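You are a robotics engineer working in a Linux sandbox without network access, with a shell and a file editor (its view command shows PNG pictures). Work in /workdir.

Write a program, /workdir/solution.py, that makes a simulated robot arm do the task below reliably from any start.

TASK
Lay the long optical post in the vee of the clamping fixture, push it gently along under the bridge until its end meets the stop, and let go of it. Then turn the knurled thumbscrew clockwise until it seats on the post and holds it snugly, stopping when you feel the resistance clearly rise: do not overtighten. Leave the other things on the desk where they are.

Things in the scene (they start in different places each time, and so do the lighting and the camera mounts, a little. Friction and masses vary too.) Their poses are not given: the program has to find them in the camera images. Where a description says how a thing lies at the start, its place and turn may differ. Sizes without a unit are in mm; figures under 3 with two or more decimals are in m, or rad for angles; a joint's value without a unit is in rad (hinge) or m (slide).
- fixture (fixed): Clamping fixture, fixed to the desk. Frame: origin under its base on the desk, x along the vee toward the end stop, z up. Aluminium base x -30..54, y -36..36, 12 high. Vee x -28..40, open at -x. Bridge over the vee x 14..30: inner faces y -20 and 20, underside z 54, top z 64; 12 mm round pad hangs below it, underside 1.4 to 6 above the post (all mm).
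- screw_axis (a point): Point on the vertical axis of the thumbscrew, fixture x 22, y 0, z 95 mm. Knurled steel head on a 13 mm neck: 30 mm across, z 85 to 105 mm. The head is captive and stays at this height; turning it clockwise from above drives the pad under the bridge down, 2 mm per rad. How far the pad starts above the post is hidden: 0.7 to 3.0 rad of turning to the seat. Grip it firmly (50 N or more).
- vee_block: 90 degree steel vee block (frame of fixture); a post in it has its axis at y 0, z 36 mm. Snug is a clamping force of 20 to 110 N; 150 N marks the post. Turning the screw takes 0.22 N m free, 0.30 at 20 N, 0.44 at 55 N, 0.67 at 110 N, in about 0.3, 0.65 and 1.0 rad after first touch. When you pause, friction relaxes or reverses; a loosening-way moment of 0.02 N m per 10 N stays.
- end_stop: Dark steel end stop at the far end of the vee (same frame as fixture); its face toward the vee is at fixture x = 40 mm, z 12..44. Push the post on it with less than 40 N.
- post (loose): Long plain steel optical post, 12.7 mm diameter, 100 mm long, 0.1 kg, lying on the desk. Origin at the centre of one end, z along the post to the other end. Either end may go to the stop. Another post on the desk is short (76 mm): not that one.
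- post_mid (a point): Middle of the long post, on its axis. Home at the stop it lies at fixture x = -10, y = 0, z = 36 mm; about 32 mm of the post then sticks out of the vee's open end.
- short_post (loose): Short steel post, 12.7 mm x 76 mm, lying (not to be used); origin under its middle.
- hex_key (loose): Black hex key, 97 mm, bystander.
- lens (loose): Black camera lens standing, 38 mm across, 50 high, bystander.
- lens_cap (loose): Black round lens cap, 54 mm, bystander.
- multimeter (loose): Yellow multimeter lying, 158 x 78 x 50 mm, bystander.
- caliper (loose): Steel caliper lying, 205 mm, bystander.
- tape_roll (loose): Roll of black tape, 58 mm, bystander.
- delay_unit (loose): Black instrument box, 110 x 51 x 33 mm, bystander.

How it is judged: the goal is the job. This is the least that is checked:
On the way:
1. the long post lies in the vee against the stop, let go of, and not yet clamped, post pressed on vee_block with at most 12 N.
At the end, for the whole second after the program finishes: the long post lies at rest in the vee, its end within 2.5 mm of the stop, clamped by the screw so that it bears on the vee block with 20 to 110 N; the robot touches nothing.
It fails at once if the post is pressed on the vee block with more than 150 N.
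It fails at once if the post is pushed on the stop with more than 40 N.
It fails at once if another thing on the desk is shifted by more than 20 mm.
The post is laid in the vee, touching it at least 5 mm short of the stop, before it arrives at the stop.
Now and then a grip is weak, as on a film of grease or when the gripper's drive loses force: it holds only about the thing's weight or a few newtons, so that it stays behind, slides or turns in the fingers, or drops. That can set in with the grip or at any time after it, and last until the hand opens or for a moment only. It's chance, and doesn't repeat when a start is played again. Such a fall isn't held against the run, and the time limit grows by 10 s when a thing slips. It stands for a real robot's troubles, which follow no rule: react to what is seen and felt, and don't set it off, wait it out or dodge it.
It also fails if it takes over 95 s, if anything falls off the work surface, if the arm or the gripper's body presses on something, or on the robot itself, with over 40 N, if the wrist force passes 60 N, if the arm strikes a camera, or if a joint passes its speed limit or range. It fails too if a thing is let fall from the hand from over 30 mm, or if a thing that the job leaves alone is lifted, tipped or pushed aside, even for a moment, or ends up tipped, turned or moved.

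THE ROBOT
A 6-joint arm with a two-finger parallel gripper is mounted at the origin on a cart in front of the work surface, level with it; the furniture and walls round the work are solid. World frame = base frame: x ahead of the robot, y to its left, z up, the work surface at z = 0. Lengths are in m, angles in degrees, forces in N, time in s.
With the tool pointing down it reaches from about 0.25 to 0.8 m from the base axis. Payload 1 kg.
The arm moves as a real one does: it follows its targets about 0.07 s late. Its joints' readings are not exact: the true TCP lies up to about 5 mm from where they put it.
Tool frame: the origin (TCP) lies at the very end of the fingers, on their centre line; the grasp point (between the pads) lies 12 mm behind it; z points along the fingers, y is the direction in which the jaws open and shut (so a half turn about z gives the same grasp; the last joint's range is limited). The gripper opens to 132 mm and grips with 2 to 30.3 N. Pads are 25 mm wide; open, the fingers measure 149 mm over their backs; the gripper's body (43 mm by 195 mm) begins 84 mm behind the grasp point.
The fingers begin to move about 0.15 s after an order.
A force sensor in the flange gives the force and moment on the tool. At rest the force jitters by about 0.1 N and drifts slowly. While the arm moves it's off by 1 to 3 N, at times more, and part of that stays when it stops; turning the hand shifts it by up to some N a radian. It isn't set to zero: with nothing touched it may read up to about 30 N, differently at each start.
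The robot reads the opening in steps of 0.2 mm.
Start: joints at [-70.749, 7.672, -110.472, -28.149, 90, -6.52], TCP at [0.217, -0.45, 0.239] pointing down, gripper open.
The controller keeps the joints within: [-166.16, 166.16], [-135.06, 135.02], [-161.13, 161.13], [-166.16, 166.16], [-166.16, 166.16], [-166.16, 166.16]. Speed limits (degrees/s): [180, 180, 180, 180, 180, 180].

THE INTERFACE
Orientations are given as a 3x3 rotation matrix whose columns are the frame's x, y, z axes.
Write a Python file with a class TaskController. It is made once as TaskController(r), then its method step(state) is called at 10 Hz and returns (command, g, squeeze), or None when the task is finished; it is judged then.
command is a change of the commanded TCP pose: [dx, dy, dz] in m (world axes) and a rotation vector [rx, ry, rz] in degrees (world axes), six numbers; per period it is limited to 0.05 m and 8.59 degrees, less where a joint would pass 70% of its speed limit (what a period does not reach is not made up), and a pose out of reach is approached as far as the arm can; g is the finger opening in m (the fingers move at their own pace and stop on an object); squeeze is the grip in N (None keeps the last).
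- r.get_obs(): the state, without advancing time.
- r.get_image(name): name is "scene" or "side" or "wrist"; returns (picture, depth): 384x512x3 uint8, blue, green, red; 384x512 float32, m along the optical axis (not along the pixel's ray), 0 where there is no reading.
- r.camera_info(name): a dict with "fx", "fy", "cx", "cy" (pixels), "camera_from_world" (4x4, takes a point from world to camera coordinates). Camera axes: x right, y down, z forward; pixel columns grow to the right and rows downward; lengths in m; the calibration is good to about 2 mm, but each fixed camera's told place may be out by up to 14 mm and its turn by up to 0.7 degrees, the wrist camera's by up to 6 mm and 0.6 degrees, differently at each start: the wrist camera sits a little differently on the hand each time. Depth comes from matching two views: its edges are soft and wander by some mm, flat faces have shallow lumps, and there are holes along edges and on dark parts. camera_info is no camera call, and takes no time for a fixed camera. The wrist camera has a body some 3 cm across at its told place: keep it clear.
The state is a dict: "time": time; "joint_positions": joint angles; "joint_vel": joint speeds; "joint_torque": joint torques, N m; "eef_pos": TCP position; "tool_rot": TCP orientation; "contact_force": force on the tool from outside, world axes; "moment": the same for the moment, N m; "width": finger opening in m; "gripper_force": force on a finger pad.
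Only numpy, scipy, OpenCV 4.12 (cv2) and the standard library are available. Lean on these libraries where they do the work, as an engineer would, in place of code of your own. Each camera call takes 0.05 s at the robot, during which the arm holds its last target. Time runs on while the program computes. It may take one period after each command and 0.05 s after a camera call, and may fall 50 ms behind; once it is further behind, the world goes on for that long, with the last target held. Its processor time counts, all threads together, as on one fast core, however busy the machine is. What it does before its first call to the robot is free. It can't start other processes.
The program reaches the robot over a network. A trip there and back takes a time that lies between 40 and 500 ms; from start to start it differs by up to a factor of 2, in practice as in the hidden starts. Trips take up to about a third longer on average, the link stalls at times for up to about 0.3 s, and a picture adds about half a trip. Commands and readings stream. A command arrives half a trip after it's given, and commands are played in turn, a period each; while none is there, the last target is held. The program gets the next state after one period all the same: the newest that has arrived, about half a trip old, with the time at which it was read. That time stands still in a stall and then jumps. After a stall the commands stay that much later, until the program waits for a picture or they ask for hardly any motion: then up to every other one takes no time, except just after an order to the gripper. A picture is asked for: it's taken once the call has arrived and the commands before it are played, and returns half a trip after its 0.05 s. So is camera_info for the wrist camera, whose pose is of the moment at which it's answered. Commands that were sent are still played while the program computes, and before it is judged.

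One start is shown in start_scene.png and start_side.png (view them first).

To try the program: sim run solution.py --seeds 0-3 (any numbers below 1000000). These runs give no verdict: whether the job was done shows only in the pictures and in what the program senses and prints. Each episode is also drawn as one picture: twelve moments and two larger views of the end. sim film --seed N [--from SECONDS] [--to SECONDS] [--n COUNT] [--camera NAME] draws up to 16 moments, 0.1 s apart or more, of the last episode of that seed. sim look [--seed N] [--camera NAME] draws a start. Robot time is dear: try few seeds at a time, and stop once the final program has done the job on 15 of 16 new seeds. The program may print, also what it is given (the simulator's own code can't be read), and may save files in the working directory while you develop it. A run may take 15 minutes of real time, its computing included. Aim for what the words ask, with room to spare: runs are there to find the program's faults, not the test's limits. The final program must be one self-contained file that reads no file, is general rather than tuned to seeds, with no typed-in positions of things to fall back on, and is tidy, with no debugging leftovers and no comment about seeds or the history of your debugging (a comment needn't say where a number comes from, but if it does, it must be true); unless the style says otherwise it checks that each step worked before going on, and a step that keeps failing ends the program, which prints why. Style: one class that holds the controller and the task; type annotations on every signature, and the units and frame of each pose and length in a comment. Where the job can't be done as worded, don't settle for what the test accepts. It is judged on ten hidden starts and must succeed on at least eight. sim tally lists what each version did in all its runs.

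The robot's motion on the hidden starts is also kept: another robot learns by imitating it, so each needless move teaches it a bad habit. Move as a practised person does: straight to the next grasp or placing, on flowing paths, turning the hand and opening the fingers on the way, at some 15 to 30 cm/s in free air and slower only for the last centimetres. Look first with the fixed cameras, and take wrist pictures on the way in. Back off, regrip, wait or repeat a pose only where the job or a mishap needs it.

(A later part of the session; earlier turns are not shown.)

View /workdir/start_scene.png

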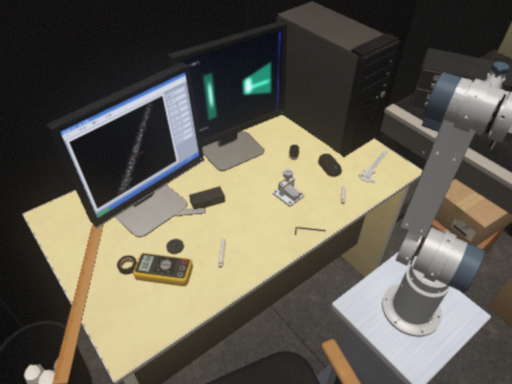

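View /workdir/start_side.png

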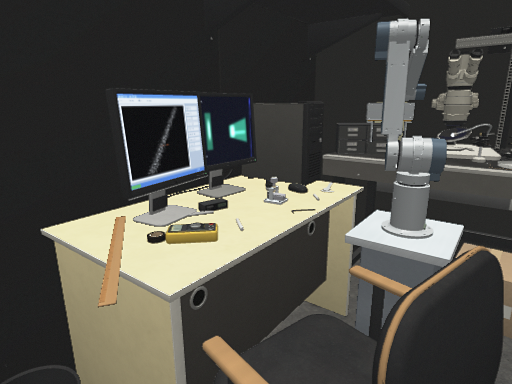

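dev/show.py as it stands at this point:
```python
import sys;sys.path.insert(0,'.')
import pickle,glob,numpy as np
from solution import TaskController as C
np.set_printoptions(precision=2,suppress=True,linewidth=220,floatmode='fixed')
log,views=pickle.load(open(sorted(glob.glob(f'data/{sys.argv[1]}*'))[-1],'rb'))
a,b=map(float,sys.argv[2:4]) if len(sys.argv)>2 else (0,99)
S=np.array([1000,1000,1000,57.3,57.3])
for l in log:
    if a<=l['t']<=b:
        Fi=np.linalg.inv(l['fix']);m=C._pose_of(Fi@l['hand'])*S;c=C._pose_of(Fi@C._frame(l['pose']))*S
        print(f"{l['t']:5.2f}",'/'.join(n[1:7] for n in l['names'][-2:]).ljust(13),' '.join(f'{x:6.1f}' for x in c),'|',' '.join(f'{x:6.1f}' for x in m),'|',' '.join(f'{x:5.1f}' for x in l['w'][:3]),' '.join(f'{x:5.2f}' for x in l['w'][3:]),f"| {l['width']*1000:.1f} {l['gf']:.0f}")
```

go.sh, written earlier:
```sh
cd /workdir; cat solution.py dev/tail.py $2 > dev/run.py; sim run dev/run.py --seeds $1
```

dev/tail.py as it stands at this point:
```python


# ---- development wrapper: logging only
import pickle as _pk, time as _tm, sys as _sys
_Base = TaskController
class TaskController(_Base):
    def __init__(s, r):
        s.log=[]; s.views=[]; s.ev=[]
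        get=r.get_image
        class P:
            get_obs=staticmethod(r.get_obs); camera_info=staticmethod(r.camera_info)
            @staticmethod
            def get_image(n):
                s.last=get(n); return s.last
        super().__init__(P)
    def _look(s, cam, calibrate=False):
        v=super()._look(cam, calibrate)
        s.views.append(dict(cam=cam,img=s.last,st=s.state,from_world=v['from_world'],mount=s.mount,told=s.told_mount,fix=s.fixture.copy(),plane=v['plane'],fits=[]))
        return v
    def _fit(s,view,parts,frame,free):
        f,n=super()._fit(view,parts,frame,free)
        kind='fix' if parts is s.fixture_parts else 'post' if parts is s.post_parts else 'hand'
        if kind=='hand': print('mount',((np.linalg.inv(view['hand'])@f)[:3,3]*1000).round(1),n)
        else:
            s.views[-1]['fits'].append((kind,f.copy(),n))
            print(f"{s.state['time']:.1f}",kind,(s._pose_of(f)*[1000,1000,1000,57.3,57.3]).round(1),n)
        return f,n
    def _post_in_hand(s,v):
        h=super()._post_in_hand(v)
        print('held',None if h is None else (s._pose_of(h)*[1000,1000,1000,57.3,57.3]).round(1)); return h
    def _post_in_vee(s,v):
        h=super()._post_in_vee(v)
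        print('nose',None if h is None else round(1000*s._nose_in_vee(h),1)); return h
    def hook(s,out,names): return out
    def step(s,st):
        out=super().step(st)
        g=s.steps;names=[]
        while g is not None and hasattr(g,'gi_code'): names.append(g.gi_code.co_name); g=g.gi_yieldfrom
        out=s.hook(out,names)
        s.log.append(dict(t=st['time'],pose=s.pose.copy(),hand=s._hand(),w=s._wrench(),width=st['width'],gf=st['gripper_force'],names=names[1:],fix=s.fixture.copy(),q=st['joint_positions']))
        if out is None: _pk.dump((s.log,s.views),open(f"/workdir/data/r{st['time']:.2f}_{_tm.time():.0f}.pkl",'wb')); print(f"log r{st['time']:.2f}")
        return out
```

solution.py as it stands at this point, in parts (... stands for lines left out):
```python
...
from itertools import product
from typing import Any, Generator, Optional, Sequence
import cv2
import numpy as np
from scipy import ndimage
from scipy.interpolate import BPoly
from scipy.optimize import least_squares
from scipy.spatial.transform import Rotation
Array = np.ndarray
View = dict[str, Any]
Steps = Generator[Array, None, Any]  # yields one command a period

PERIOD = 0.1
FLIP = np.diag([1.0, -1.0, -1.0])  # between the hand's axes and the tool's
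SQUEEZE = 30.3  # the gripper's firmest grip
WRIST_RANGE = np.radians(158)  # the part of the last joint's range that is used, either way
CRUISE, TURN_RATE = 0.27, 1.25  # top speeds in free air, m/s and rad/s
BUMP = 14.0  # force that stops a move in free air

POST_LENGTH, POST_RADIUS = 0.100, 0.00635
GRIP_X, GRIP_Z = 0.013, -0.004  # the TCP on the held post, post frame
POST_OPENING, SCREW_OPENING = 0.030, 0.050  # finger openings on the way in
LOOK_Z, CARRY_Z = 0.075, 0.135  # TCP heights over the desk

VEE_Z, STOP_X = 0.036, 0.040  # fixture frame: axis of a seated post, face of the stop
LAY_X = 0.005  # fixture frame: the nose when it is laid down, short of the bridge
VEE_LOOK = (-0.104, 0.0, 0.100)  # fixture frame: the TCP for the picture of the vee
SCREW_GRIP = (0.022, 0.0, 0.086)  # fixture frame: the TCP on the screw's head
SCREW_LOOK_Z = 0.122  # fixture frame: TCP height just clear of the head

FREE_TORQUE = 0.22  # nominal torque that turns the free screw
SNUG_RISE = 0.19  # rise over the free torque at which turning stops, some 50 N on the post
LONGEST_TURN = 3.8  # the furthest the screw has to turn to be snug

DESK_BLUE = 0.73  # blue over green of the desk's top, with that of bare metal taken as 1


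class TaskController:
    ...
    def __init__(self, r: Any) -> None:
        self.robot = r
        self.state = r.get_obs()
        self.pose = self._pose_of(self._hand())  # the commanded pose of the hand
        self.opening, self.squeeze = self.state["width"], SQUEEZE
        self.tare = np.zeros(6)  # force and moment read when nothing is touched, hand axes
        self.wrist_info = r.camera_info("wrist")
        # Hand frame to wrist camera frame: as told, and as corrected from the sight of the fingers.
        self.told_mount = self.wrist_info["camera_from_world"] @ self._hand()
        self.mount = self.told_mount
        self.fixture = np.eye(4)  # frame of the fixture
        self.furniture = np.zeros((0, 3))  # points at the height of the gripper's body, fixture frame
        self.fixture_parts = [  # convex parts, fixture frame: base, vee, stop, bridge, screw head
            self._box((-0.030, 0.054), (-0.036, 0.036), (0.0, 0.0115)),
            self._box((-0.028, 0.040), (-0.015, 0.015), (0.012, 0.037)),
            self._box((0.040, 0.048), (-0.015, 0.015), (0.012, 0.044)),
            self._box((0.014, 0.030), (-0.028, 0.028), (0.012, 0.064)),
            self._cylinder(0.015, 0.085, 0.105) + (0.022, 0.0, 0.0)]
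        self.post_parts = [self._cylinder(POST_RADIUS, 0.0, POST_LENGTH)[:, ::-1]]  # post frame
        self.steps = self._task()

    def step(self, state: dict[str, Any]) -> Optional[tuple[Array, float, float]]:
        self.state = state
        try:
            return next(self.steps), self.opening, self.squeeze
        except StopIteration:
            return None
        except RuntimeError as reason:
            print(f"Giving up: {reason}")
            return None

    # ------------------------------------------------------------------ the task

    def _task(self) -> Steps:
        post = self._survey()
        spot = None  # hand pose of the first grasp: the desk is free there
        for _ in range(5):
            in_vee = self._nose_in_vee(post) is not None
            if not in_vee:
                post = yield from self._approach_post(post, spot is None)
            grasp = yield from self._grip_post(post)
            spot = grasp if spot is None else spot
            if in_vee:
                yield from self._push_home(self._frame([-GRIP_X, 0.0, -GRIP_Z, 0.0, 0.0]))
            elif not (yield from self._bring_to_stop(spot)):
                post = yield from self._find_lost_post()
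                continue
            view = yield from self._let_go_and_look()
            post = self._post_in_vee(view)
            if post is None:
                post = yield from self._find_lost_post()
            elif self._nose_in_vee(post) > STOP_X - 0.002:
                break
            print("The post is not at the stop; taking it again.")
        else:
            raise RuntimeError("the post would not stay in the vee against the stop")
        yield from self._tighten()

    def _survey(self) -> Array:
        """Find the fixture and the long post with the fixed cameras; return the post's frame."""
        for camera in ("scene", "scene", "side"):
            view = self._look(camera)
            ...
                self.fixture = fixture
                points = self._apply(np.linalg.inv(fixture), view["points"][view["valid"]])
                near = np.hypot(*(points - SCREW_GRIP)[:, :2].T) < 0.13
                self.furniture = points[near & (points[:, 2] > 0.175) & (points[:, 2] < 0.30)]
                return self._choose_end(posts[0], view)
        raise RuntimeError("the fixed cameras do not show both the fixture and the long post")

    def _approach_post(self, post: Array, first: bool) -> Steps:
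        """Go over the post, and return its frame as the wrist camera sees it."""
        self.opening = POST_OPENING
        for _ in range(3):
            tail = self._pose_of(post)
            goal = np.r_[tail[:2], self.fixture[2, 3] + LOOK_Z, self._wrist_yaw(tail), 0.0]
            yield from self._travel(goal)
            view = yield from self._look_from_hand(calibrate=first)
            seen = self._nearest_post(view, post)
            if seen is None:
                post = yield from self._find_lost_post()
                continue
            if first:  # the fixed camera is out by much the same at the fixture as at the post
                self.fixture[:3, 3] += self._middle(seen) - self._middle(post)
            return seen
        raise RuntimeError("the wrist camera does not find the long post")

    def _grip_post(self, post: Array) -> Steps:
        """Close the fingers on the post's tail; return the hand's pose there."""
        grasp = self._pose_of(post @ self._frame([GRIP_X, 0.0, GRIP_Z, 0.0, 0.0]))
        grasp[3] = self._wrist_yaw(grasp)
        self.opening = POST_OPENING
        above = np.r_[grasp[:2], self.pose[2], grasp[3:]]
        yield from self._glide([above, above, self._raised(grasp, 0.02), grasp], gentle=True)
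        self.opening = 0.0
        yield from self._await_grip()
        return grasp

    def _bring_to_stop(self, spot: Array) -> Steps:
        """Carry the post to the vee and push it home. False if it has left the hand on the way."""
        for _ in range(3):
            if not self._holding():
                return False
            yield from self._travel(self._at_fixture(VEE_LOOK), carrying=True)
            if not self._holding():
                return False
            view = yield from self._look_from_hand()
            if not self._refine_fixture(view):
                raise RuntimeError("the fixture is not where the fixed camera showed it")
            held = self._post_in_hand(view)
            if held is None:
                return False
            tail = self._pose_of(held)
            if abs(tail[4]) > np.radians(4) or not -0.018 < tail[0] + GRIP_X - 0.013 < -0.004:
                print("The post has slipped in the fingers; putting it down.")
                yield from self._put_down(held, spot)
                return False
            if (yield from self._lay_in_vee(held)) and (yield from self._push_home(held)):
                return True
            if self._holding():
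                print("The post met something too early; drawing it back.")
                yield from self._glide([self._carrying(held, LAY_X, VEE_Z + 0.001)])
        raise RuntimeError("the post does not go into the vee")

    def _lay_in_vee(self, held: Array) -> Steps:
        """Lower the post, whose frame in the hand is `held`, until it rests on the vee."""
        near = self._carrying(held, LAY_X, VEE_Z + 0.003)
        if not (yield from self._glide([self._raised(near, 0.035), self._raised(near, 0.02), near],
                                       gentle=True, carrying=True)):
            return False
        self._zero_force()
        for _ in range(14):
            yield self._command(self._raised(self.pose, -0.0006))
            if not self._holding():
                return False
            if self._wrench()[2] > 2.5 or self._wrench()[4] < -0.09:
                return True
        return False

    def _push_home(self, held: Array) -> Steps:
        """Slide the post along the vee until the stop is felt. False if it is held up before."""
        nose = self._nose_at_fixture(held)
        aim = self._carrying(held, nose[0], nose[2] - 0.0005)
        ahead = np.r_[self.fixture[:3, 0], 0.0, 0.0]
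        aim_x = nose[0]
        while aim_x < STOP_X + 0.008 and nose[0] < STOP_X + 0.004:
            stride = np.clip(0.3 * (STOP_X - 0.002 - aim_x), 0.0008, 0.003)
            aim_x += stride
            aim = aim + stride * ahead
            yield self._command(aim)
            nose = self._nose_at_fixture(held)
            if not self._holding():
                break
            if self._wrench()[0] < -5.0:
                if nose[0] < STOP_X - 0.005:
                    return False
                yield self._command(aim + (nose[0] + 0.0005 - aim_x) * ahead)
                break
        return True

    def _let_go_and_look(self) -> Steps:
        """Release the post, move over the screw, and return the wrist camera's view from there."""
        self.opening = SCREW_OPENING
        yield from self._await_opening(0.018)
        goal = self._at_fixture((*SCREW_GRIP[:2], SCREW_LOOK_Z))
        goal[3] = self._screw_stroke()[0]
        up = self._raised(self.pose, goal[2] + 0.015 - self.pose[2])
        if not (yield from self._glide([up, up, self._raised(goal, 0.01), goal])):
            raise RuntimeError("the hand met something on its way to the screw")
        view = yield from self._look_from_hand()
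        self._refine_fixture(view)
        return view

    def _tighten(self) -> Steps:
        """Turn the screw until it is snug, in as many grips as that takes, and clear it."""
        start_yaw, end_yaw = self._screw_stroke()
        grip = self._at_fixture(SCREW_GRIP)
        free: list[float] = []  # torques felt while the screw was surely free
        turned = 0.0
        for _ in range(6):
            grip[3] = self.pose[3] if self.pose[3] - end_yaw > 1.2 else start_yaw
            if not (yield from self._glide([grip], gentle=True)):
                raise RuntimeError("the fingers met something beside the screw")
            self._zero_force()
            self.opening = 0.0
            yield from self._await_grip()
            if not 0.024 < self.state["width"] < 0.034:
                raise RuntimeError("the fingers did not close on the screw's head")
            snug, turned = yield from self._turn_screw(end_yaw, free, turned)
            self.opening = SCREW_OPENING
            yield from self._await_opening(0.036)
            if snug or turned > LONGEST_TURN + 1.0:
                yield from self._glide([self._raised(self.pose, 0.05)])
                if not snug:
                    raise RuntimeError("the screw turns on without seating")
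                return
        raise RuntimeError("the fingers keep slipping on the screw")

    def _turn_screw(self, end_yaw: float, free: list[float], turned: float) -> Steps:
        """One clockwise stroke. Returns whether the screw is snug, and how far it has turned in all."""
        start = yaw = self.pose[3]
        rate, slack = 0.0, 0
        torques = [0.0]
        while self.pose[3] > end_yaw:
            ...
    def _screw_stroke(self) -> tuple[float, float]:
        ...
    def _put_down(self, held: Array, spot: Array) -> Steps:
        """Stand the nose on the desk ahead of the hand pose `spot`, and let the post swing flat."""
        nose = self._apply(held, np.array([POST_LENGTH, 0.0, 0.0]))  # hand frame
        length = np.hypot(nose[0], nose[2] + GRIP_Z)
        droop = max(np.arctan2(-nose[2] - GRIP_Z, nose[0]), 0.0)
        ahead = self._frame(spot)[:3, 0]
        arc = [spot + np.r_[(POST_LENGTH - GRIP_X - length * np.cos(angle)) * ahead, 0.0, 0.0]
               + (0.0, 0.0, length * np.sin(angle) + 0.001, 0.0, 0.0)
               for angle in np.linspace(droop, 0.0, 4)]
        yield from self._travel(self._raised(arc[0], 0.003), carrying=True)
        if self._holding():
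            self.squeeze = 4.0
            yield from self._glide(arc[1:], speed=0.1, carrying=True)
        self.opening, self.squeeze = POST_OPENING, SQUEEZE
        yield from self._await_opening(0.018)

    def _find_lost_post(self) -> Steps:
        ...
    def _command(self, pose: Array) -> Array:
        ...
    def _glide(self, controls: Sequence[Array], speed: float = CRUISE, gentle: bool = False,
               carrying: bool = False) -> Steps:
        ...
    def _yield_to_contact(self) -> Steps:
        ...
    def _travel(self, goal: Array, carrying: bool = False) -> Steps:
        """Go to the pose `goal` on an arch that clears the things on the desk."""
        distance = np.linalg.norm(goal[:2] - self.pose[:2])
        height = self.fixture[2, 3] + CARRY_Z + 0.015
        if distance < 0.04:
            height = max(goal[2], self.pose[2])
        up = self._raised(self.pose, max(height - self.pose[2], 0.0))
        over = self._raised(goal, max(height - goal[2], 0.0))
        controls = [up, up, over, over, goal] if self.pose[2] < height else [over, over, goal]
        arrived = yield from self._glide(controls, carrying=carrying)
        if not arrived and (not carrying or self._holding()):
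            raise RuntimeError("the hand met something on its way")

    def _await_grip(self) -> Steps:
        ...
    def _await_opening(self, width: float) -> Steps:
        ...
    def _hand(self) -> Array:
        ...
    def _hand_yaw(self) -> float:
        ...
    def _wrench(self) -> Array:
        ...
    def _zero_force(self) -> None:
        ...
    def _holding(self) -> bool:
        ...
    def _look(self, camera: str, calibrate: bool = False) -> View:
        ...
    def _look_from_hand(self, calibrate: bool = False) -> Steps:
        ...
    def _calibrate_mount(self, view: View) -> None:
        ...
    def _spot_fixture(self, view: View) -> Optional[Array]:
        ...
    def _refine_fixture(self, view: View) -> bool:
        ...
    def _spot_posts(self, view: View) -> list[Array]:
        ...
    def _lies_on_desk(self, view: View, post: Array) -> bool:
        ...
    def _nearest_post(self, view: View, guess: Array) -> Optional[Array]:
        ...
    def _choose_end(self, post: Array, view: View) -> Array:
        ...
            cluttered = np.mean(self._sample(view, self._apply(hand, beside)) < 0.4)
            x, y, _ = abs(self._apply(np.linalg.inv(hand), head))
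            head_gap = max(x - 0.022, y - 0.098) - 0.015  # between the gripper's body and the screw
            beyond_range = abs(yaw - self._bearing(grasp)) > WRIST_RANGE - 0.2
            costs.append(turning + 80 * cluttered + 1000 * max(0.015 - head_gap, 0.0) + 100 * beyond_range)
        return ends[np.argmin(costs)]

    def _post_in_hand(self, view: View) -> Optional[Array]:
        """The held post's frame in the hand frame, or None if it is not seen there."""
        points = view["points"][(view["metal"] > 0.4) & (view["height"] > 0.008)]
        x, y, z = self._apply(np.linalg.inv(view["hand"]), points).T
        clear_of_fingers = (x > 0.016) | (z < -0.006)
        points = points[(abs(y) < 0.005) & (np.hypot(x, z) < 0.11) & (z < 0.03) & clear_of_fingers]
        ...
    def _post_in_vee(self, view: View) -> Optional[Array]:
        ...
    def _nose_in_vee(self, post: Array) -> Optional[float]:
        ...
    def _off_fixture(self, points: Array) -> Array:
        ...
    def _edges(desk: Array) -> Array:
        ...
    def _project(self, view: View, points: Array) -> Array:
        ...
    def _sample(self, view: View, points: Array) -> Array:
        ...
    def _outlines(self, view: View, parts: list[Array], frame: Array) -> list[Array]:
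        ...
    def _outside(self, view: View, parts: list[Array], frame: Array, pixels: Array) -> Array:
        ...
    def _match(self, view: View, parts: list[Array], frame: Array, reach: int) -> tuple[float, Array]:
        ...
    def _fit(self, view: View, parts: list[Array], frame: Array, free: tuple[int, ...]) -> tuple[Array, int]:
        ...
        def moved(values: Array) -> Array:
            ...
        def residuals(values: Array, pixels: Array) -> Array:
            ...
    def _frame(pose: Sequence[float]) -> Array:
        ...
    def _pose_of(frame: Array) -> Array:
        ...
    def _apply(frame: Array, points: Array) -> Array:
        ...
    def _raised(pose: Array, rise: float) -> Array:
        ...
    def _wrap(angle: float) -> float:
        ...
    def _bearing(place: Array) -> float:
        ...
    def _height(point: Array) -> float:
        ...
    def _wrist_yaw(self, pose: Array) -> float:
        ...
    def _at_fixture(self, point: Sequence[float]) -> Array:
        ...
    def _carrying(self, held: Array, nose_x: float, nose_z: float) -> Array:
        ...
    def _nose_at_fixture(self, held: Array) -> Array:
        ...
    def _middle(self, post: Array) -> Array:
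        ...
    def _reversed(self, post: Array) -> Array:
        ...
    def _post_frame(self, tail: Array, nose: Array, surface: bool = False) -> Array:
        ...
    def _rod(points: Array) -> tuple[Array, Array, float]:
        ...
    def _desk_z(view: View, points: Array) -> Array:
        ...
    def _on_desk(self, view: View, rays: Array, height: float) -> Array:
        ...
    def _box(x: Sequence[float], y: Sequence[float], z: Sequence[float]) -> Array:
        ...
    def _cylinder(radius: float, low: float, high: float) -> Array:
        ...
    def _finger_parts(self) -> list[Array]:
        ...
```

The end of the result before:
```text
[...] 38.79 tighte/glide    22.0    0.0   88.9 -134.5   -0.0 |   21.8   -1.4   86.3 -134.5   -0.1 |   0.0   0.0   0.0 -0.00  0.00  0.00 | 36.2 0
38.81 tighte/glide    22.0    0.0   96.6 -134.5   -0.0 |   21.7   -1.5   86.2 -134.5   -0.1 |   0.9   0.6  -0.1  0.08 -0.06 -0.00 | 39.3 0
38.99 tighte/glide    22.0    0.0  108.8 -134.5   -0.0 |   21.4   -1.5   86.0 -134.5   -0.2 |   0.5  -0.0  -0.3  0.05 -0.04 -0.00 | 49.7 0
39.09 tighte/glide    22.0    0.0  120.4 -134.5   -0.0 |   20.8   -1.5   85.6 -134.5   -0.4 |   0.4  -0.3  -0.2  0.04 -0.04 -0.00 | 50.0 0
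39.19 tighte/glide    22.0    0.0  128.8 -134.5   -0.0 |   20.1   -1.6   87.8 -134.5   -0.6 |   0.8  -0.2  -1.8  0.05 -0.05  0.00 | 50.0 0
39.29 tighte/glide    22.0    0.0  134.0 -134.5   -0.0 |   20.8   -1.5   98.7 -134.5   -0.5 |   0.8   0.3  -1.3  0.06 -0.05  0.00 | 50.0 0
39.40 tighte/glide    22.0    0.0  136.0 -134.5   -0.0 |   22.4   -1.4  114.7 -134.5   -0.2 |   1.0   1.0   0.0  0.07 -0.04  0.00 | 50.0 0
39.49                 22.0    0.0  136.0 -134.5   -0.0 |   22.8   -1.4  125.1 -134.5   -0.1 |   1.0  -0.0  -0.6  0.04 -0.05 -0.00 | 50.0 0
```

```bash
cd /workdir; python3 dev/show.py r20.02 16 21 | cut -c1-5,20-; python3 dev/show.py r39.49 24.2 28.3| cut -c1-5,20-
```

View /workdir/pics/film_32_0.png

```text
16.02   22.0    0.0   86.0   72.6   -0.0 |   22.0   -0.6   88.7   72.6   -0.1 |   0.0   0.0   0.0  0.00  0.00  0.00 | 50.0 0
16.12   22.0    0.0   86.0   72.6   -0.0 |   22.0   -0.6   87.4   72.6   -0.1 |  -0.2  -0.2  -0.2 -0.01 -0.00 -0.00 | 50.0 0
16.23   22.0    0.0   86.0   72.6   -0.0 |   22.0   -0.6   87.0   72.6   -0.1 |  -0.1   0.0  -0.0 -0.00 -0.00 -0.00 | 50.0 0
16.32   22.0    0.0   86.0   72.6   -0.0 |   22.1   -0.6   87.0   72.6   -0.1 |  -0.1  -0.5   0.0 -0.00  0.00 -0.00 | 46.2 0
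16.43   22.0    0.0   86.0   72.6   -0.0 |   21.7   -0.5   86.8   72.6   -0.1 |  -1.8  15.1  19.0  3.21  0.32 -0.02 | 29.5 30
16.52   22.0    0.0   86.0   70.9   -0.0 |   21.7   -0.5   86.8   72.6   -0.1 |  -1.9  12.4  17.8  2.55  0.38 -0.02 | 29.5 30
16.62   22.0    0.0   86.0   67.4   -0.0 |   21.7   -0.5   86.8   72.6   -0.1 |  -1.9  12.4  18.0  2.53  0.37 -0.02 | 29.5 30
16.72   22.0    0.0   86.0   62.5   -0.0 |   21.7   -0.5   86.8   72.3   -0.1 |  -1.9  12.3  18.0  2.52  0.42  0.23 | 29.5 30
16.82   22.0    0.0   86.0   57.7   -0.0 |   21.7   -0.5   86.8   70.0   -0.1 |  -2.5  11.9  17.0  2.41  0.51  0.21 | 29.5 30
16.93   22.0    0.0   86.0   52.8   -0.0 |   21.7   -0.5   86.9   66.2   -0.1 |  -3.3  11.0  16.7  2.38  0.62  0.20 | 29.5 30
17.02   22.0    0.0   86.0   47.9   -0.0 |   21.7   -0.5   86.9   61.5   -0.1 |  -4.4  10.4  15.9  2.24  0.79  0.19 | 29.5 30
17.12   22.0    0.0   86.0   43.1   -0.0 |   21.8   -0.5   86.9   56.6   -0.1 |  -4.9   9.7  14.8  2.08  0.97  0.19 | 29.5 30
17.23   22.0    0.0   86.0   38.2   -0.0 |   21.8   -0.5   86.9   51.7   -0.1 |  -5.6   8.5  13.0  1.94  1.09  0.19 | 29.5 30
17.32   22.0    0.0   86.0   33.3   -0.0 |   21.8   -0.5   86.9   46.9   -0.1 |  -6.7   7.3  11.9  1.79  1.19  0.18 | 29.5 30
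17.43   22.0    0.0   86.0   28.5   -0.0 |   21.8   -0.6   86.9   42.0   -0.1 |  -6.9   5.8  11.9  1.54  1.20  0.18 | 29.5 30
17.52   22.0    0.0   86.0   23.6   -0.0 |   21.8   -0.6   86.9   37.5   -0.1 |  -6.6   4.3  11.5  1.37  1.26  0.18 | 29.5 30
17.62   22.0    0.0   86.0   18.7   -0.0 |   21.8   -0.6   86.9   32.7   -0.1 |  -6.9   4.0  10.7  1.20  1.29  0.18 | 29.5 30
17.73   22.0    0.0   86.0   13.8   -0.0 |   21.9   -0.6   86.9   27.4   -0.1 |  -5.9   2.9  10.5  1.02  1.29  0.18 | 29.5 30
17.83   22.0    0.0   86.0    9.0   -0.0 |   21.9   -0.7   86.9   22.1   -0.1 |  -6.6   1.6   9.9  0.86  1.30  0.17 | 29.5 30
17.93   22.0    0.0   86.0    4.1   -0.0 |   21.9   -0.7   86.9   17.6   -0.1 |  -6.7   0.4   9.3  0.72  1.30  0.17 | 29.5 30
18.02   22.0    0.0   86.0   -0.8   -0.0 |   21.9   -0.7   86.9   12.8   -0.1 |  -6.4  -0.4   8.7  0.60  1.29  0.17 | 29.5 30
18.12   22.0    0.0   86.0   -5.6   -0.0 |   21.9   -0.7   86.9    7.9   -0.1 |  -6.5  -1.9   8.8  0.44  1.28  0.16 | 29.5 30
18.23   22.0    0.0   86.0  -10.5   -0.0 |   21.9   -0.8   86.9    3.0   -0.1 |  -6.6  -3.2   8.1  0.20  1.24  0.16 | 29.5 30
18.32   22.0    0.0   86.0  -15.4   -0.0 |   21.9   -0.8   86.9   -1.8   -0.1 |  -5.7  -3.8   7.7  0.08  1.20  0.16 | 29.5 30
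18.43   22.0    0.0   86.0  -20.3   -0.0 |   21.9   -0.8   86.9   -6.7   -0.1 |  -5.6  -4.4   7.3 -0.03  1.17  0.16 | 29.5 30
18.52   22.0    0.0   86.0  -25.1   -0.0 |   21.9   -0.9   86.9  -11.6   -0.1 |  -5.2  -5.0   7.6 -0.14  1.11  0.16 | 29.5 30
18.62   22.0    0.0   86.0  -30.0   -0.0 |   21.9   -0.9   86.9  -16.5   -0.1 |  -4.8  -6.5   6.6 -0.24  1.08  0.15 | 29.5 30
18.73   22.0    0.0   86.0  -34.9   -0.0 |   21.8   -0.9   86.9  -21.7   -0.1 |  -4.2  -7.6   6.8 -0.35  1.04  0.15 | 29.5 30
18.82   22.0    0.0   86.0  -39.7   -0.0 |   21.8   -1.0   86.9  -26.2   -0.1 |  -3.4  -7.4   7.2 -0.45  0.99  0.16 | 29.5 30
18.93   22.0    0.0   86.0  -44.6   -0.0 |   21.8   -1.0   86.9  -31.1   -0.2 |  -3.3  -7.8   7.2 -0.55  0.96  0.16 | 29.5 30
19.02   22.0    0.0   86.0  -49.5   -0.0 |   21.8   -1.0   86.9  -36.0   -0.2 |  -3.3  -8.6   7.2 -0.66  0.95  0.15 | 29.5 30
19.12   22.0    0.0   86.0  -54.3   -0.0 |   21.8   -1.1   86.9  -40.8   -0.2 |  -2.8 -10.0   6.7 -0.79  0.92  0.16 | 29.5 30
19.23   22.0    0.0   86.0  -59.2   -0.0 |   21.8   -1.1   86.9  -45.7   -0.2 |  -1.8  -9.9   7.6 -0.93  0.89  0.17 | 29.5 30
19.32   22.0    0.0   86.0  -64.1   -0.0 |   21.8   -1.1   86.9  -50.6   -0.2 |  -1.6 -11.1   7.9 -1.09  0.87  0.16 | 29.5 30
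19.42   22.0    0.0   86.0  -69.0   -0.0 |   21.7   -1.1   86.9  -55.0   -0.2 |  -1.5 -11.4   8.3 -1.25  0.85  0.16 | 29.5 30
19.52   22.0    0.0   86.0  -73.8   -0.0 |   21.7   -1.2   86.9  -60.3   -0.2 |  -0.7 -12.9   8.6 -1.47  0.82  0.16 | 29.5 30
19.62   22.0    0.0   86.0  -78.7   -0.0 |   21.7   -1.2   86.9  -64.8   -0.2 |  -1.2 -13.8  10.5 -1.73  0.80  0.17 | 29.5 30
19.72   22.0    0.0   86.0  -83.6   -0.0 |   21.7   -1.2   86.9  -69.6   -0.3 |  -0.8 -15.6  12.2 -2.09  0.79  0.19 | 29.5 30
19.82   22.0    0.0   86.0  -88.4   -0.0 |   21.7   -1.2   86.9  -74.9   -0.3 |   0.7 -16.9  14.3 -2.52  0.72  0.20 | 29.5 30
19.93   22.0    0.0   86.0  -92.9   -0.0 |   21.7   -1.3   87.0  -79.8   -0.3 |   0.9 -19.2  15.8 -2.97  0.61  0.23 | 29.5 30
20.02   22.0    0.0   86.0  -92.9   -0.0 |   21.6   -1.3   87.0  -84.6   -0.3 |   1.8 -20.4  18.8 -3.26  0.40  0.25 | 29.5 30
24.35  -82.0    0.1   34.1   -0.3   -1.4 |  -81.7   -0.4   37.5   -0.3   -1.5 |   0.4   0.1   0.6  0.00  0.00  0.01 | 11.9 30
24.45  -82.0    0.1   33.5   -0.3   -1.4 |  -81.4   -0.3   37.6   -0.3   -1.6 |   0.2  -0.2   0.7 -0.00  0.01  0.01 | 11.9 30
24.50  -82.0    0.1   32.9   -0.3   -1.4 |  -81.4   -0.3   37.2   -0.3   -1.6 |  -0.1  -0.3   0.6  0.00  0.02  0.01 | 11.9 30
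24.65  -82.0    0.1   32.3   -0.3   -1.4 |  -81.6   -0.4   36.0   -0.3   -1.5 |  -0.5   0.1   1.1  0.02  0.02  0.01 | 11.9 30
24.74  -82.0    0.1   31.7   -0.3   -1.4 |  -81.6   -0.4   35.4   -0.3   -1.5 |  -0.5  -0.3   0.9  0.01  0.03  0.01 | 11.9 30
24.85  -82.0    0.1   31.1   -0.3   -1.4 |  -81.6   -0.4   34.7   -0.3   -1.5 |  -0.3   0.0   0.7 -0.00  0.02  0.01 | 11.9 30
24.94  -82.0    0.1   30.5   -0.3   -1.4 |  -81.6   -0.4   34.1   -0.3   -1.5 |  -0.2   0.2   0.5  0.01  0.02  0.01 | 11.9 30
25.05  -82.0    0.1   29.9   -0.3   -1.4 |  -81.6   -0.4   33.5   -0.3   -1.5 |   0.1  -0.0   0.6 -0.00  0.02  0.01 | 11.9 30
25.16  -82.0    0.1   29.3   -0.3   -1.4 |  -81.4   -0.3   33.0   -0.3   -1.6 |   0.0  -0.2   0.8  0.01  0.01  0.00 | 11.9 30
25.25  -82.0    0.1   28.7   -0.3   -1.4 |  -81.4   -0.3   32.4   -0.3   -1.6 |   0.2  -0.3   0.6 -0.01  0.02  0.00 | 11.9 30
25.35  -82.0    0.1   28.1   -0.3   -1.4 |  -81.3   -0.4   31.9   -0.3   -1.6 |  -0.5  -0.4   1.0 -0.04  0.01 -0.01 | 11.9 30
25.45  -82.0    0.1   27.5   -0.3   -1.4 |  -81.2   -0.4   31.4   -0.3   -1.6 |  -0.1  -0.6   1.8 -0.15 -0.02 -0.04 | 11.9 30
25.55  -78.2    0.1   30.7   -0.3   -1.4 |  -81.2   -0.5   30.9   -0.4   -1.6 |  -0.3  -1.6   2.7 -0.24 -0.03 -0.07 | 11.9 30
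25.65  -75.2    0.1   30.7   -0.3   -1.4 |  -81.1   -0.6   30.3   -0.4   -1.6 |  -0.2  -1.7   3.4 -0.32 -0.08 -0.08 | 11.9 30
25.75  -72.2    0.1   30.7   -0.3   -1.4 |  -81.0   -0.7   29.8   -0.4   -1.6 |  -1.1  -1.4   5.2 -0.25  0.02 -0.07 | 11.9 30
25.78  -69.2    0.1   30.7   -0.3   -1.4 |  -81.0   -0.7   29.6   -0.4   -1.6 |  -1.2  -1.0   5.5 -0.26  0.04 -0.07 | 11.9 30
25.78  -66.2    0.1   30.7   -0.3   -1.4 |  -81.0   -0.7   29.6   -0.4   -1.6 |  -1.2  -1.0   5.5 -0.26  0.04 -0.07 | 11.9 30
26.05  -63.2    0.1   30.7   -0.3   -1.4 |  -76.0   -0.6   31.0   -0.4   -1.5 |  -0.7  -1.2   1.7 -0.21  0.04 -0.05 | 11.9 30
26.15  -60.2    0.1   30.7   -0.3   -1.4 |  -72.7   -0.3   32.1   -0.4   -1.6 |  -0.2  -0.7   0.5 -0.06  0.03 -0.01 | 11.9 30
26.25  -57.2    0.1   30.7   -0.3   -1.4 |  -69.8   -0.3   32.0   -0.4   -1.6 |  -0.7  -1.1   1.5 -0.20  0.05 -0.03 | 11.9 30
26.34  -54.7    0.1   30.7   -0.3   -1.4 |  -67.0   -0.5   31.9   -0.4   -1.6 |  -0.7  -1.8   1.5 -0.28  0.06 -0.05 | 11.9 30
26.45  -53.0    0.1   30.7   -0.3   -1.4 |  -63.8   -0.6   31.9   -0.4   -1.6 |  -0.9  -2.1   2.2 -0.37  0.07 -0.05 | 11.9 30
26.56  -51.8    0.1   30.7   -0.3   -1.4 |  -60.5   -0.7   31.9   -0.4   -1.6 |  -1.3  -1.9   2.7 -0.48  0.10 -0.07 | 11.9 30
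26.65  -50.9    0.1   30.7   -0.3   -1.4 |  -57.7   -0.7   31.9   -0.4   -1.6 |  -1.4  -2.9   3.3 -0.58  0.12 -0.07 | 11.9 30
26.74  -50.1    0.1   30.7   -0.3   -1.4 |  -55.1   -0.8   31.9   -0.4   -1.6 |  -1.5  -3.7   3.8 -0.69  0.15 -0.08 | 11.9 30
26.85  -49.3    0.1   30.7   -0.3   -1.4 |  -52.9   -0.8   31.9   -0.4   -1.6 |  -2.3  -4.4   4.6 -0.82  0.18 -0.10 | 11.9 30
26.92  -48.5    0.1   30.7   -0.3   -1.4 |  -51.9   -0.9   31.9   -0.4   -1.6 |  -1.8  -4.6   4.8 -0.90  0.20 -0.11 | 11.9 30
26.92  -47.7    0.1   30.7   -0.3   -1.4 |  -51.9   -0.9   31.9   -0.4   -1.6 |  -1.8  -4.6   4.8 -0.90  0.20 -0.11 | 11.9 30
27.15  -46.9    0.1   30.7   -0.3   -1.4 |  -49.8   -0.9   31.9   -0.4   -1.6 |  -1.9  -5.3   5.7 -1.03  0.26 -0.11 | 11.9 30
27.26  -46.1    0.1   30.7   -0.3   -1.4 |  -48.9   -0.9   31.9   -0.4   -1.6 |  -1.9  -4.9   5.4 -1.03  0.24 -0.11 | 11.9 30
27.35  -45.3    0.1   30.7   -0.3   -1.4 |  -48.2   -1.0   32.0   -0.4   -1.6 |  -1.9  -5.4   5.4 -1.06  0.26 -0.10 | 11.9 30
27.45  -44.5    0.1   30.7   -0.3   -1.4 |  -47.4   -1.0   32.0   -0.4   -1.6 |  -2.1  -5.6   6.2 -1.09  0.27 -0.11 | 11.9 30
27.55  -43.7    0.1   30.7   -0.3   -1.4 |  -46.5   -1.0   32.0   -0.4   -1.6 |  -2.5  -5.6   6.2 -1.12  0.30 -0.10 | 11.9 30
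27.66  -45.8    0.1   30.7   -0.3   -1.4 |  -46.3   -1.1   31.8   -0.4   -1.5 |  -8.9  -6.5  12.9 -1.31  1.53 -0.08 | 11.9 30
27.74  -45.8    0.1   30.7   -0.3   -1.4 |  -46.3   -1.1   31.6   -0.4   -1.4 | -13.4  -7.6  17.1 -1.46  2.36 -0.08 | 11.9 30
27.85  -45.8    0.1   30.7   -0.3   -1.4 |  -46.2   -1.1   31.5   -0.4   -1.3 | -19.1  -8.7  22.3 -1.69  3.36 -0.13 | 11.9 30
27.95  -45.8    0.1   30.7   -0.3   -1.4 |  -46.2   -1.1   31.3   -0.4   -1.3 | -23.2  -9.4  26.7 -1.80  4.20 -0.14 | 11.9 30
28.05  -45.8    0.1   30.7   -0.3   -1.4 |  -46.2   -1.1   31.2   -0.4   -1.3 | -22.5  -9.3  25.3 -1.82  3.98 -0.14 | 11.9 30
28.15  -45.8    0.1   30.7   -0.3   -1.4 |  -46.2   -1.1   31.2   -0.4   -1.3 | -22.1  -9.3  24.7 -1.81  3.98 -0.14 | 11.9 30
28.25  -45.8    0.1   35.3   -0.3   -1.4 |  -45.6   -0.2   31.3   -0.3   -1.3 |   0.0   0.0   0.0  0.00  0.00  0.00 | 21.7 0
```

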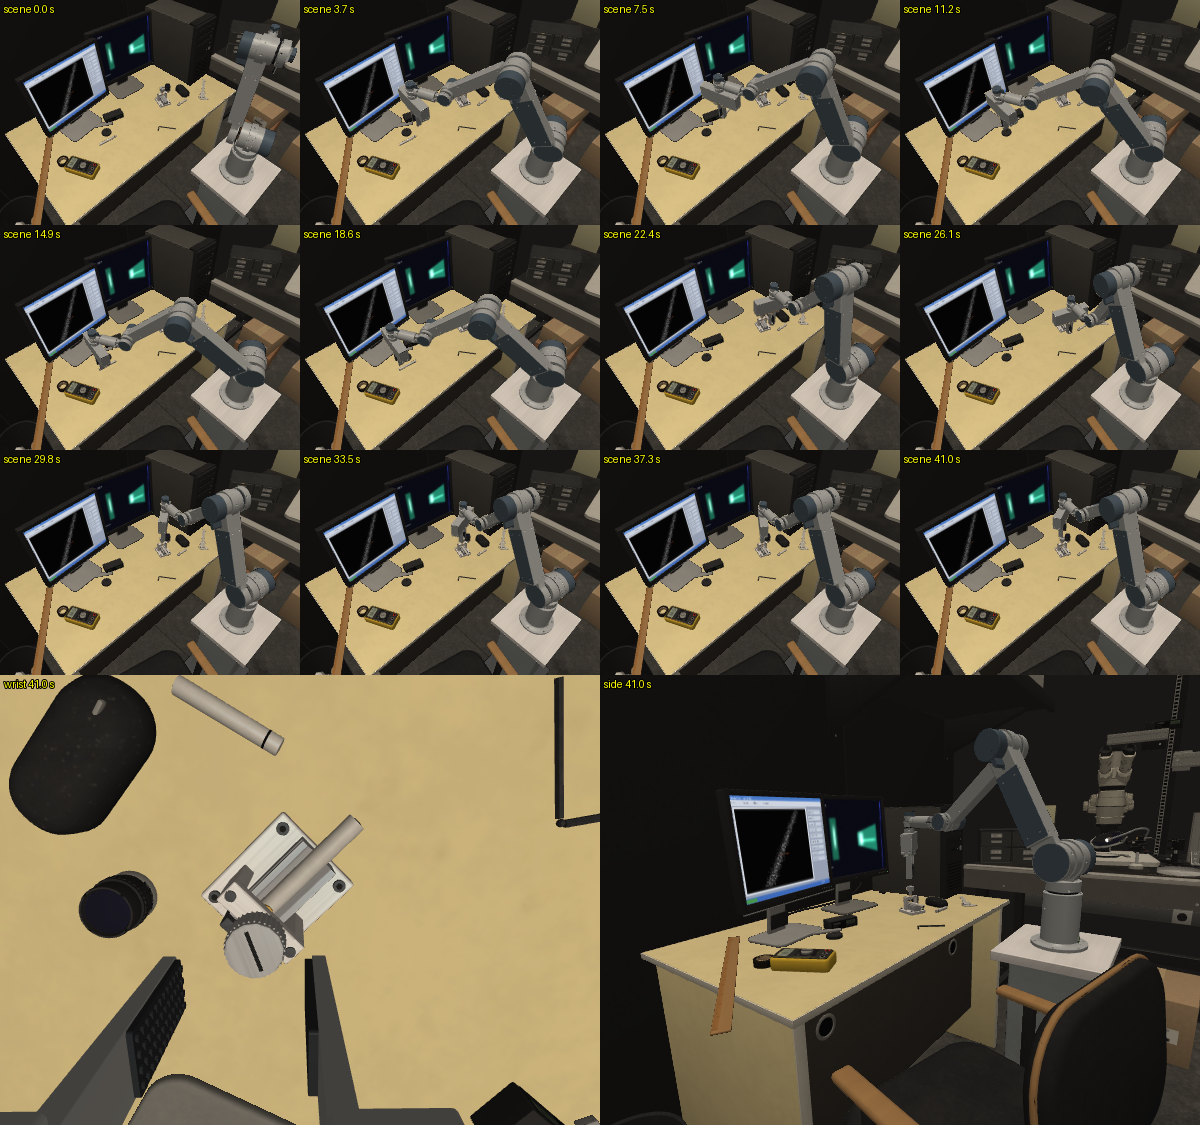

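```bash
cd /workdir; cat > dev/ed.py <<'E'
import re
class Ed:
    def __init__(s): s.t=open('/workdir/solution.py').read()
    def r(s,a,b): assert s.t.count(a)==1,(s.t.count(a),a); s.t=s.t.replace(a,b)
    def f(s,name,b):
        m=re.search(r'(    @staticmethod\n)?    def '+name+r'\(.*?\n(?=\n    (def |@|# ---)|\Z)',s.t,re.S); s.t=s.t[:m.start()]+b.lstrip('\n')+s.t[m.end():]
    def w(s): open('/workdir/solution.py','w').write(s.t)
E
cat > dev/p1.py <<'E'
from ed import Ed
e=Ed()
e.r('''BUMP = 14.0  # force that stops a move in free air
''','''BUMP = 14.0  # force that stops a move in free air
SENSOR_Z = 0.2  # the force sensor's height, hand frame
GIVE = 0.00004  # how far the hand gives way to a contact force, m per N and period
''')
e.r("0.013, -0.004  #","0.013, -0.0045  #")
e.r("SNUG_RISE = 0.19  # rise over the free torque at which turning stops, some 50 N on the post",
    "SNUG_RISE = 0.16  # rise over the free torque at which turning stops, some 40 N on the post")
e.r('''        self.pose = self._pose_of(self._hand())  # the commanded pose of the hand
''','''        self.fresh = True  # whether the state is newer than the last one
        # The commanded pose of the hand; at the start the arm hangs a little below it.
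        self.pose = self._raised(self._pose_of(self._hand()), 0.001)
''')
e.r('''        self.state = state
        try''','''        self.fresh, self.state = state["time"] > self.state["time"], state
        try''')
e.f('_task','''
    def _task(self) -> Steps:
        post = self._survey()
        spot = None  # hand pose of the first grasp: the desk is free there
        for _ in range(5):
            in_vee = self._nose_in_vee(post) is not None
            post = yield from self._approach_post(post, first=spot is None)
            held = yield from self._grip_post(post)
            spot = self.pose if spot is None else spot
            if in_vee:
                yield from self._push_home(held)
            elif not (yield from self._bring_to_stop(held, spot)):
                post = yield from self._find_lost_post()
                continue
            view = yield from self._let_go_and_look()
            post = self._post_in_vee(view)
            if post is not None and self._nose_in_vee(post) > STOP_X - 0.002:
                yield from self._tighten()
                return
            print("The post is not at the stop; taking it again.")
            if post is None:
                post = yield from self._find_lost_post()
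        raise RuntimeError("the post would not stay in the vee against the stop")
''')
e.f('_approach_post','''
    def _approach_post(self, post: Array, first: bool) -> Steps:
        """Go over the post's tail, and return the post's frame as the wrist camera sees it."""
        self.opening = POST_OPENING
        for _ in range(3):
            tail = self._pose_of(post)
            yield from self._travel(np.r_[tail[:2], tail[2] + LOOK_Z, self._wrist_yaw(tail), 0.0])
            if self._nose_in_vee(post) is not None:
                return post
            view = yield from self._look_from_hand(calibrate=first)
            seen = self._nearest_post(view, post)
            if seen is not None:
                if first:  # the fixed camera is out by much the same at the fixture as at the post
                    self.fixture[:3, 3] += self._middle(seen) - self._middle(post)
                return seen
            post = yield from self._find_lost_post()
        raise RuntimeError("the wrist camera does not find the long post")
''')
e.r('''LOOK_Z, CARRY_Z = 0.075, 0.135  # TCP heights over the desk''','''LOOK_Z = 0.068  # TCP height over the post for its picture
CARRY_Z = 0.150  # height over the desk toward which the TCP's path arches''')
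e.r("CARRY_Z + 0.015","CARRY_Z")
e.f('_grip_post','''
    def _grip_post(self, post: Array) -> Steps:
        """Close the fingers on the post's tail; return the post's frame in the hand frame."""
        grasp = self._pose_of(post @ self._frame([GRIP_X, 0.0, GRIP_Z, 0.0, 0.0]))
        grasp[3] = self._wrist_yaw(grasp)
        above = np.r_[grasp[:2], self.pose[2], grasp[3:]]
        yield from self._glide([above, above, self._raised(grasp, 0.02), grasp], gentle=True)
        yield from self._close_fingers()
        self.pose = np.r_[self.state["eef_pos"], self.pose[3:]]  # at rest, the arm is at its target
        x, _, z, _, pitch = self._pose_of(np.linalg.inv(self._hand()) @ post)
        return self._frame([x, 0.0, z, 0.0, pitch])
''')
e.f('_bring_to_stop','''
    def _bring_to_stop(self, gripped: Array, spot: Array) -> Steps:
        """Carry the post, gripped at this frame in the hand, to the vee and push it home.

        False if it has left the hand on the way, or had to be put down at the hand pose `spot`.
        """
        for _ in range(3):
            if self._holding():
                yield from self._travel(self._at_fixture(VEE_LOOK), carrying=True)
            if not self._holding():
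                print("The post is not in the fingers.")
                return False
            view = yield from self._look_from_hand()
            if not self._refine_fixture(view):
                raise RuntimeError("the fixture is not where the fixed camera showed it")
            held = self._post_in_hand(view, gripped)
            if held is None:
                raise RuntimeError("the fingers hold something, but the post is not seen in them")
            tail = self._pose_of(held)
            if abs(tail[4]) > np.radians(4) or not -0.004 < tail[0] + GRIP_X < 0.008:
                print("The post has slipped in the fingers; putting it down.")
                yield from self._put_down(held, spot)
                return False
            if (yield from self._lay_in_vee(held)) and (yield from self._push_home(held)):
                return True
            if self._holding():
                print("The post does not run as it should; drawing it back.")
                back = (self._nose_at_fixture(held)[0] - LAY_X + 0.012) * self.fixture[:3, 0]
                yield from self._glide([self._raised(self.pose, 0.001) - np.r_[back, 0.0, 0.0]], speed=0.08)
        raise RuntimeError("the post does not go into the vee")
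''')
e.f('_lay_in_vee','''
    def _lay_in_vee(self, held: Array) -> Steps:
        """Lower the post, whose frame in the hand is `held`, until it is felt to rest on the vee."""
        dip = 0.012  # nose down, so that the nose is sure to ride in the vee and pass under the pad
        nose = self.fixture @ self._frame([LAY_X, 0.0, VEE_Z + 0.0015, 0.0, dip])
        near = self._pose_of(nose @ self._frame([-POST_LENGTH, 0.0, 0.0, 0.0, 0.0]) @ np.linalg.inv(held))
        path = [self._raised(near, 0.035), self._raised(near, 0.02), near]
        if not (yield from self._glide(path, gentle=True, carrying=True)):
            return False
        while self._holding() and self.pose[2] > near[2] - 0.009:
            if self._wrench()[2] > 2.5 or self._wrench()[4] < -0.08:
                return True
            yield self._command(self._raised(self.pose, -0.0005 * self.fresh))
        return False
''')
e.f('_push_home','''
    def _push_home(self, held: Array) -> Steps:
        """Slide the post, lightly pressed in the vee, up to the stop. False if it is held up before."""
        ahead = np.r_[self.fixture[:3, 0], 0.0, 0.0]
        nose_x = aim_x = self._nose_at_fixture(held)[0]  # fixture frame: measured and commanded
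        aim = np.r_[self.pose[:2], self.state["eef_pos"][2] - 0.0002, self.pose[3:]]
        while self._holding() and aim_x < STOP_X + 0.007 and nose_x < STOP_X + 0.004:
            force = self._wrench()
            if force[0] < -3.0 - 0.4 * max(force[2], 0.0):
                yield self._command(aim + (nose_x - aim_x) * ahead)
                return nose_x > STOP_X - 0.005
            if self.fresh:
                stride = np.clip(0.35 * (STOP_X - aim_x), 0.0004, 0.003)
                aim_x += stride
                aim = aim + stride * ahead + self._giving_way((0.0, force[3] / SENSOR_Z, force[2] - 1.5))
            yield self._command(aim)
            nose_x = self._nose_at_fixture(held)[0]
        return True
''')
e.f('_tighten','''
    def _tighten(self) -> Steps:
        """Turn the screw until it is snug, in as many grips as that takes, and clear it."""
        start_yaw, end_yaw = self._screw_stroke()
        grip = self._at_fixture(SCREW_GRIP)
        for _ in range(6):
            grip[3] = self.pose[3] if self.pose[3] - end_yaw > 1.2 else start_yaw
            if not (yield from self._glide([grip], gentle=True)):
                raise RuntimeError("the fingers met something beside the screw")
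            yield from self._close_fingers()
            if not 0.024 < self.state["width"] < 0.034:
                raise RuntimeError("the fingers did not close on the screw's head")
            snug = yield from self._turn_screw(end_yaw)
            yield from self._open_fingers(SCREW_OPENING, 0.036)
            if snug or self.turned > LONGEST_TURN + 1.5:
                yield from self._glide([self._raised(self.pose, 0.05)])
                if not snug:
                    raise RuntimeError("the screw turns on without seating")
                return
        raise RuntimeError("the fingers keep slipping on the screw")
''')
e.f('_turn_screw','''
    def _turn_screw(self, end_yaw: float) -> Steps:
        """One clockwise stroke, to the world yaw `end_yaw` at most. True if the screw is snug."""
        start = yaw = self._hand_yaw()
        drift = 0.0  # the reading wanders as the hand turns, though far more slowly than the seat loads it
        rate, slack, seating, torque = 0.0, 0, 0.0, 0.0
        while self.pose[3] > end_yaw:
            force = self._wrench()
            turn, yaw = yaw - self._hand_yaw(), self._hand_yaw()
            torque = (torque + force[5]) / 2
            rise = torque - drift - np.median(self.free_torques)
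            if self.fresh and start - yaw > 0.12:
                slack = slack + 1 if rise < -0.09 else 0
                self.turned += turn * (not slack)
                seating += turn * (rise > 0.06)
                if not slack and self.turned < 0.45:
                    self.free_torques.append(force[5])
                elif abs(rise) < 0.04:
                    drift += np.clip(rise, -0.06 * turn, 0.06 * turn)
            # The pads may reach their limit a little short of the aim, and slide on at a steady torque.
            if rise > SNUG_RISE or (seating > 0.7 and rise > 0.8 * SNUG_RISE):
                print(f"Snug: the torque is {rise:.2f} N m over free turning, after {self.turned:.1f} rad.")
                return True
            if slack > 2 or seating > 0.9:
                print("The fingers slip on the screw; gripping again.")
                break
            # Side forces are taken from the moments, which wander less than the forces.
            push = np.array([-force[4] / SENSOR_Z, force[3] / SENSOR_Z, force[2] - np.clip(force[2], -3, 3)])
            if np.linalg.norm(push) > 35.0:
                raise RuntimeError("the hand is obstructed while turning the screw")
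            rate = min(rate + 0.3, np.interp(rise, (0.025, 0.07), (0.85, 0.3)))
            yield self._command(self.pose - (0.0, 0.0, 0.0, rate * PERIOD, 0.0) + self.fresh * self._giving_way(push))
        return False
''')
e.r('''        self.steps = self._task()''','''        self.turned = 0.0  # how far the screw has been turned
        self.free_torques = [FREE_TORQUE]  # felt over the first part of the turn, where the screw is free
        self.steps = self._task()''')
e.r('''        self.opening = SCREW_OPENING
        yield from self._await_opening(0.018)
''','''        yield from self._open_fingers(SCREW_OPENING, 0.018)
''')
e.r('''        self.opening, self.squeeze = POST_OPENING, SQUEEZE
        yield from self._await_opening(0.018)
''','''        yield from self._open_fingers(POST_OPENING, 0.018)
''')
e.r('''        self.opening = POST_OPENING
        yield from self._await_opening(0.018)
''','''        yield from self._open_fingers(POST_OPENING, 0.018)
''')
e.f('_await_grip','''
    def _giving_way(self, force: Sequence[float]) -> Array:
        """One period's change of pose that gives way to a force (hand axes)."""
        return np.r_[GIVE * self._hand()[:3, :3] @ force, 0.0, 0.0]

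    def _close_fingers(self) -> Steps:
        """Grip firmly, zeroing the force just before the pads touch, and wait until they stop."""
        self.opening, self.squeeze = 0.0, SQUEEZE
        start = self.state["width"]
        for _ in range(15):
            width = self.state["width"]
            if width > start - 0.001:
                self._zero_force()
            yield np.zeros(6)
            if self.fresh and width < start - 0.003 and width - self.state["width"] < 0.0005:
                return
''')
e.f('_await_opening','''
    def _open_fingers(self, opening: float, free: float) -> Steps:
        """Open the fingers to `opening`, and wait until they are the width `free` apart."""
        self.opening, self.squeeze = opening, SQUEEZE
        for _ in range(20):
            if self.state["width"] > free:
                return
            yield np.zeros(6)
        raise RuntimeError("the fingers do not open")
''')
e.f('_post_in_hand','''
    def _post_in_hand(self, view: View, gripped: Array) -> Optional[Array]:
        """The held post's frame in the hand frame, which was `gripped` at first; None if it is not seen."""
        to_hand = np.linalg.inv(view["hand"])
        points = view["points"][(view["metal"] > 0.4) & (view["height"] > 0.008)]
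        points = self._apply(to_hand, points[self._off_fixture(points)])
        x, y, z = points.T
        clear_of_fingers = (x > 0.016) | (z < -0.006)
        points = points[(abs(y) < 0.005) & (np.hypot(x, z) < 0.11) & (z < 0.03) & clear_of_fingers]
        if len(points) < 60:
            return None
        near, nose = sorted(self._rod(points)[:2], key=np.linalg.norm)
        axis = (nose - near) / np.linalg.norm(nose - near)
        if abs(axis[2]) > 0.17:
            return self._post_frame(nose - POST_LENGTH * axis, nose, surface=True)
        # Depth is too rough for small tilts. The outline tells them better, though not under 2 degrees.
        guess = view["hand"] @ gripped @ self._frame([nose[0] - POST_LENGTH - gripped[0, 3], 0, 0, 0, 0])
        post = self._fit(view, self.post_parts, guess, (0, 1, 3, 4))[0]
        if abs(post[2, 0] - guess[2, 0]) < np.radians(2):
            post = self._fit(view, self.post_parts, guess, (0, 1, 3))[0]
        return to_hand @ post
''')
e.f('_carrying','@@');e.r('@@\n','')
e.w()
E
python3 dev/p1.py; sed -i 's/def _post_in_hand(s,v):/def _post_in_hand(s,v,g):/; s/super()._post_in_hand(v)/super()._post_in_hand(v,g);print("gripped",(s._pose_of(g)*[1000,1000,1000,57.3,57.3]).round(1))/' dev/tail.py; bash dev/go.sh 0-2
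```

```text
seed 0: ran (26.12 s, 0.65 s of it while the program computed)
  peaks (forces smoothed over 0.04 s; joint_speed as a share of its limit): {'wrist_N': 18.15, 'joint_speed': 0.42}
  printed:
    0.1 fix [557.7 -86.3 -13.  -20.1  -0. ] 118
    mount [-4.1 -1.5  0.8] 582
    4.7 post [573.4 394.8  12.6 -97.9   0.7] 381
    9.3 fix [566.2 -72.3   3.6 -19.   -0. ] 293
    9.3 post [454.5 -39.4 108.2 -20.1   0.5] 306
    9.3 post [ 4.546e+02 -3.940e+01  1.082e+02 -2.020e+01 -1.000e-01] 306
    gripped [-13.8   0.    5.    0.    0.2]
    held [-13.3  -0.    5.   -0.    0.2]
    16.1 fix [564.8 -73.1   4.4 -18.9  -0. ] 404
    16.1 post [508.  -53.6  40.4 -18.9  -0. ] 113
    nose 40.0
    Snug: the torque is 0.17 N m over free turning, after 3.7 rad.
    log r24.62
seed 1: ran (24.66 s, 0.61 s of it while the program computed)
  peaks (forces smoothed over 0.04 s; joint_speed as a share of its limit): {'wrist_N': 20.7, 'joint_speed': 0.38}
  printed:
    0.2 fix [495.5 127.4  -4.6  23.   -0. ] 118
    mount [-3.4  4.7 -1.1] 379
    4.4 post [393.3 339.1  11.9  14.9  -0. ] 365
    8.4 fix [489.3 126.1   4.5  18.3  -0. ] 278
    8.4 post [377.7  76.4 110.3  23.3   1.6] 291
    8.4 post [ 3.826e+02  7.850e+01  1.103e+02  2.300e+01 -1.000e-01] 292
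    gripped [-13.1   0.    4.6   0.    0.2]
    held [-12.   -0.5   4.6   0.1   0.2]
    15.3 fix [489.4 126.1   5.2  18.9  -0. ] 448
    15.3 post [432.8 107.1  41.2  18.9  -0. ] 101
    nose 40.3
    Snug: the torque is 0.19 N m over free turning, after 3.4 rad.
    log r23.29
seed 2: ran (24.38 s, 0.57 s of it while the program computed)
  peaks (forces smoothed over 0.04 s; joint_speed as a share of its limit): {'wrist_N': 37.13, 'joint_speed': 0.4}
  printed:
    0.4 fix [646.5  77.2  -7.4 -18.3  -0. ] 115
    mount [-5.1 -0.1 -3. ] 170
    4.0 post [ 3.717e+02  1.314e+02  1.060e+01  4.230e+01 -3.000e-01] 370
    8.0 fix [654.2  60.6   5.5 -15.7  -0. ] 272
    8.0 post [543.8  97.5 110.  -17.6   1.3] 300
    8.0 post [ 5.439e+02  9.750e+01  1.100e+02 -1.790e+01 -1.000e-01] 300
    gripped [-12.8   0.    4.6   0.    0.1]
    held [-13.   -0.7   4.6   0.5   0.1]
    15.6 fix [654.6  61.1   5.3 -15.8  -0. ] 429
    15.6 post [597.2  77.5  41.3 -15.8  -0. ] 114
    nose 40.3
    Snug: the torque is 0.16 N m over free turning, after 2.8 rad.
    log r22.83
seed 0 drawn, picture: /workdir/pics/film_35_0.png
seed 1 drawn, picture: /workdir/pics/film_35_1.png
seed 2 drawn, picture: /workdir/pics/film_35_2.png
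3 run
```

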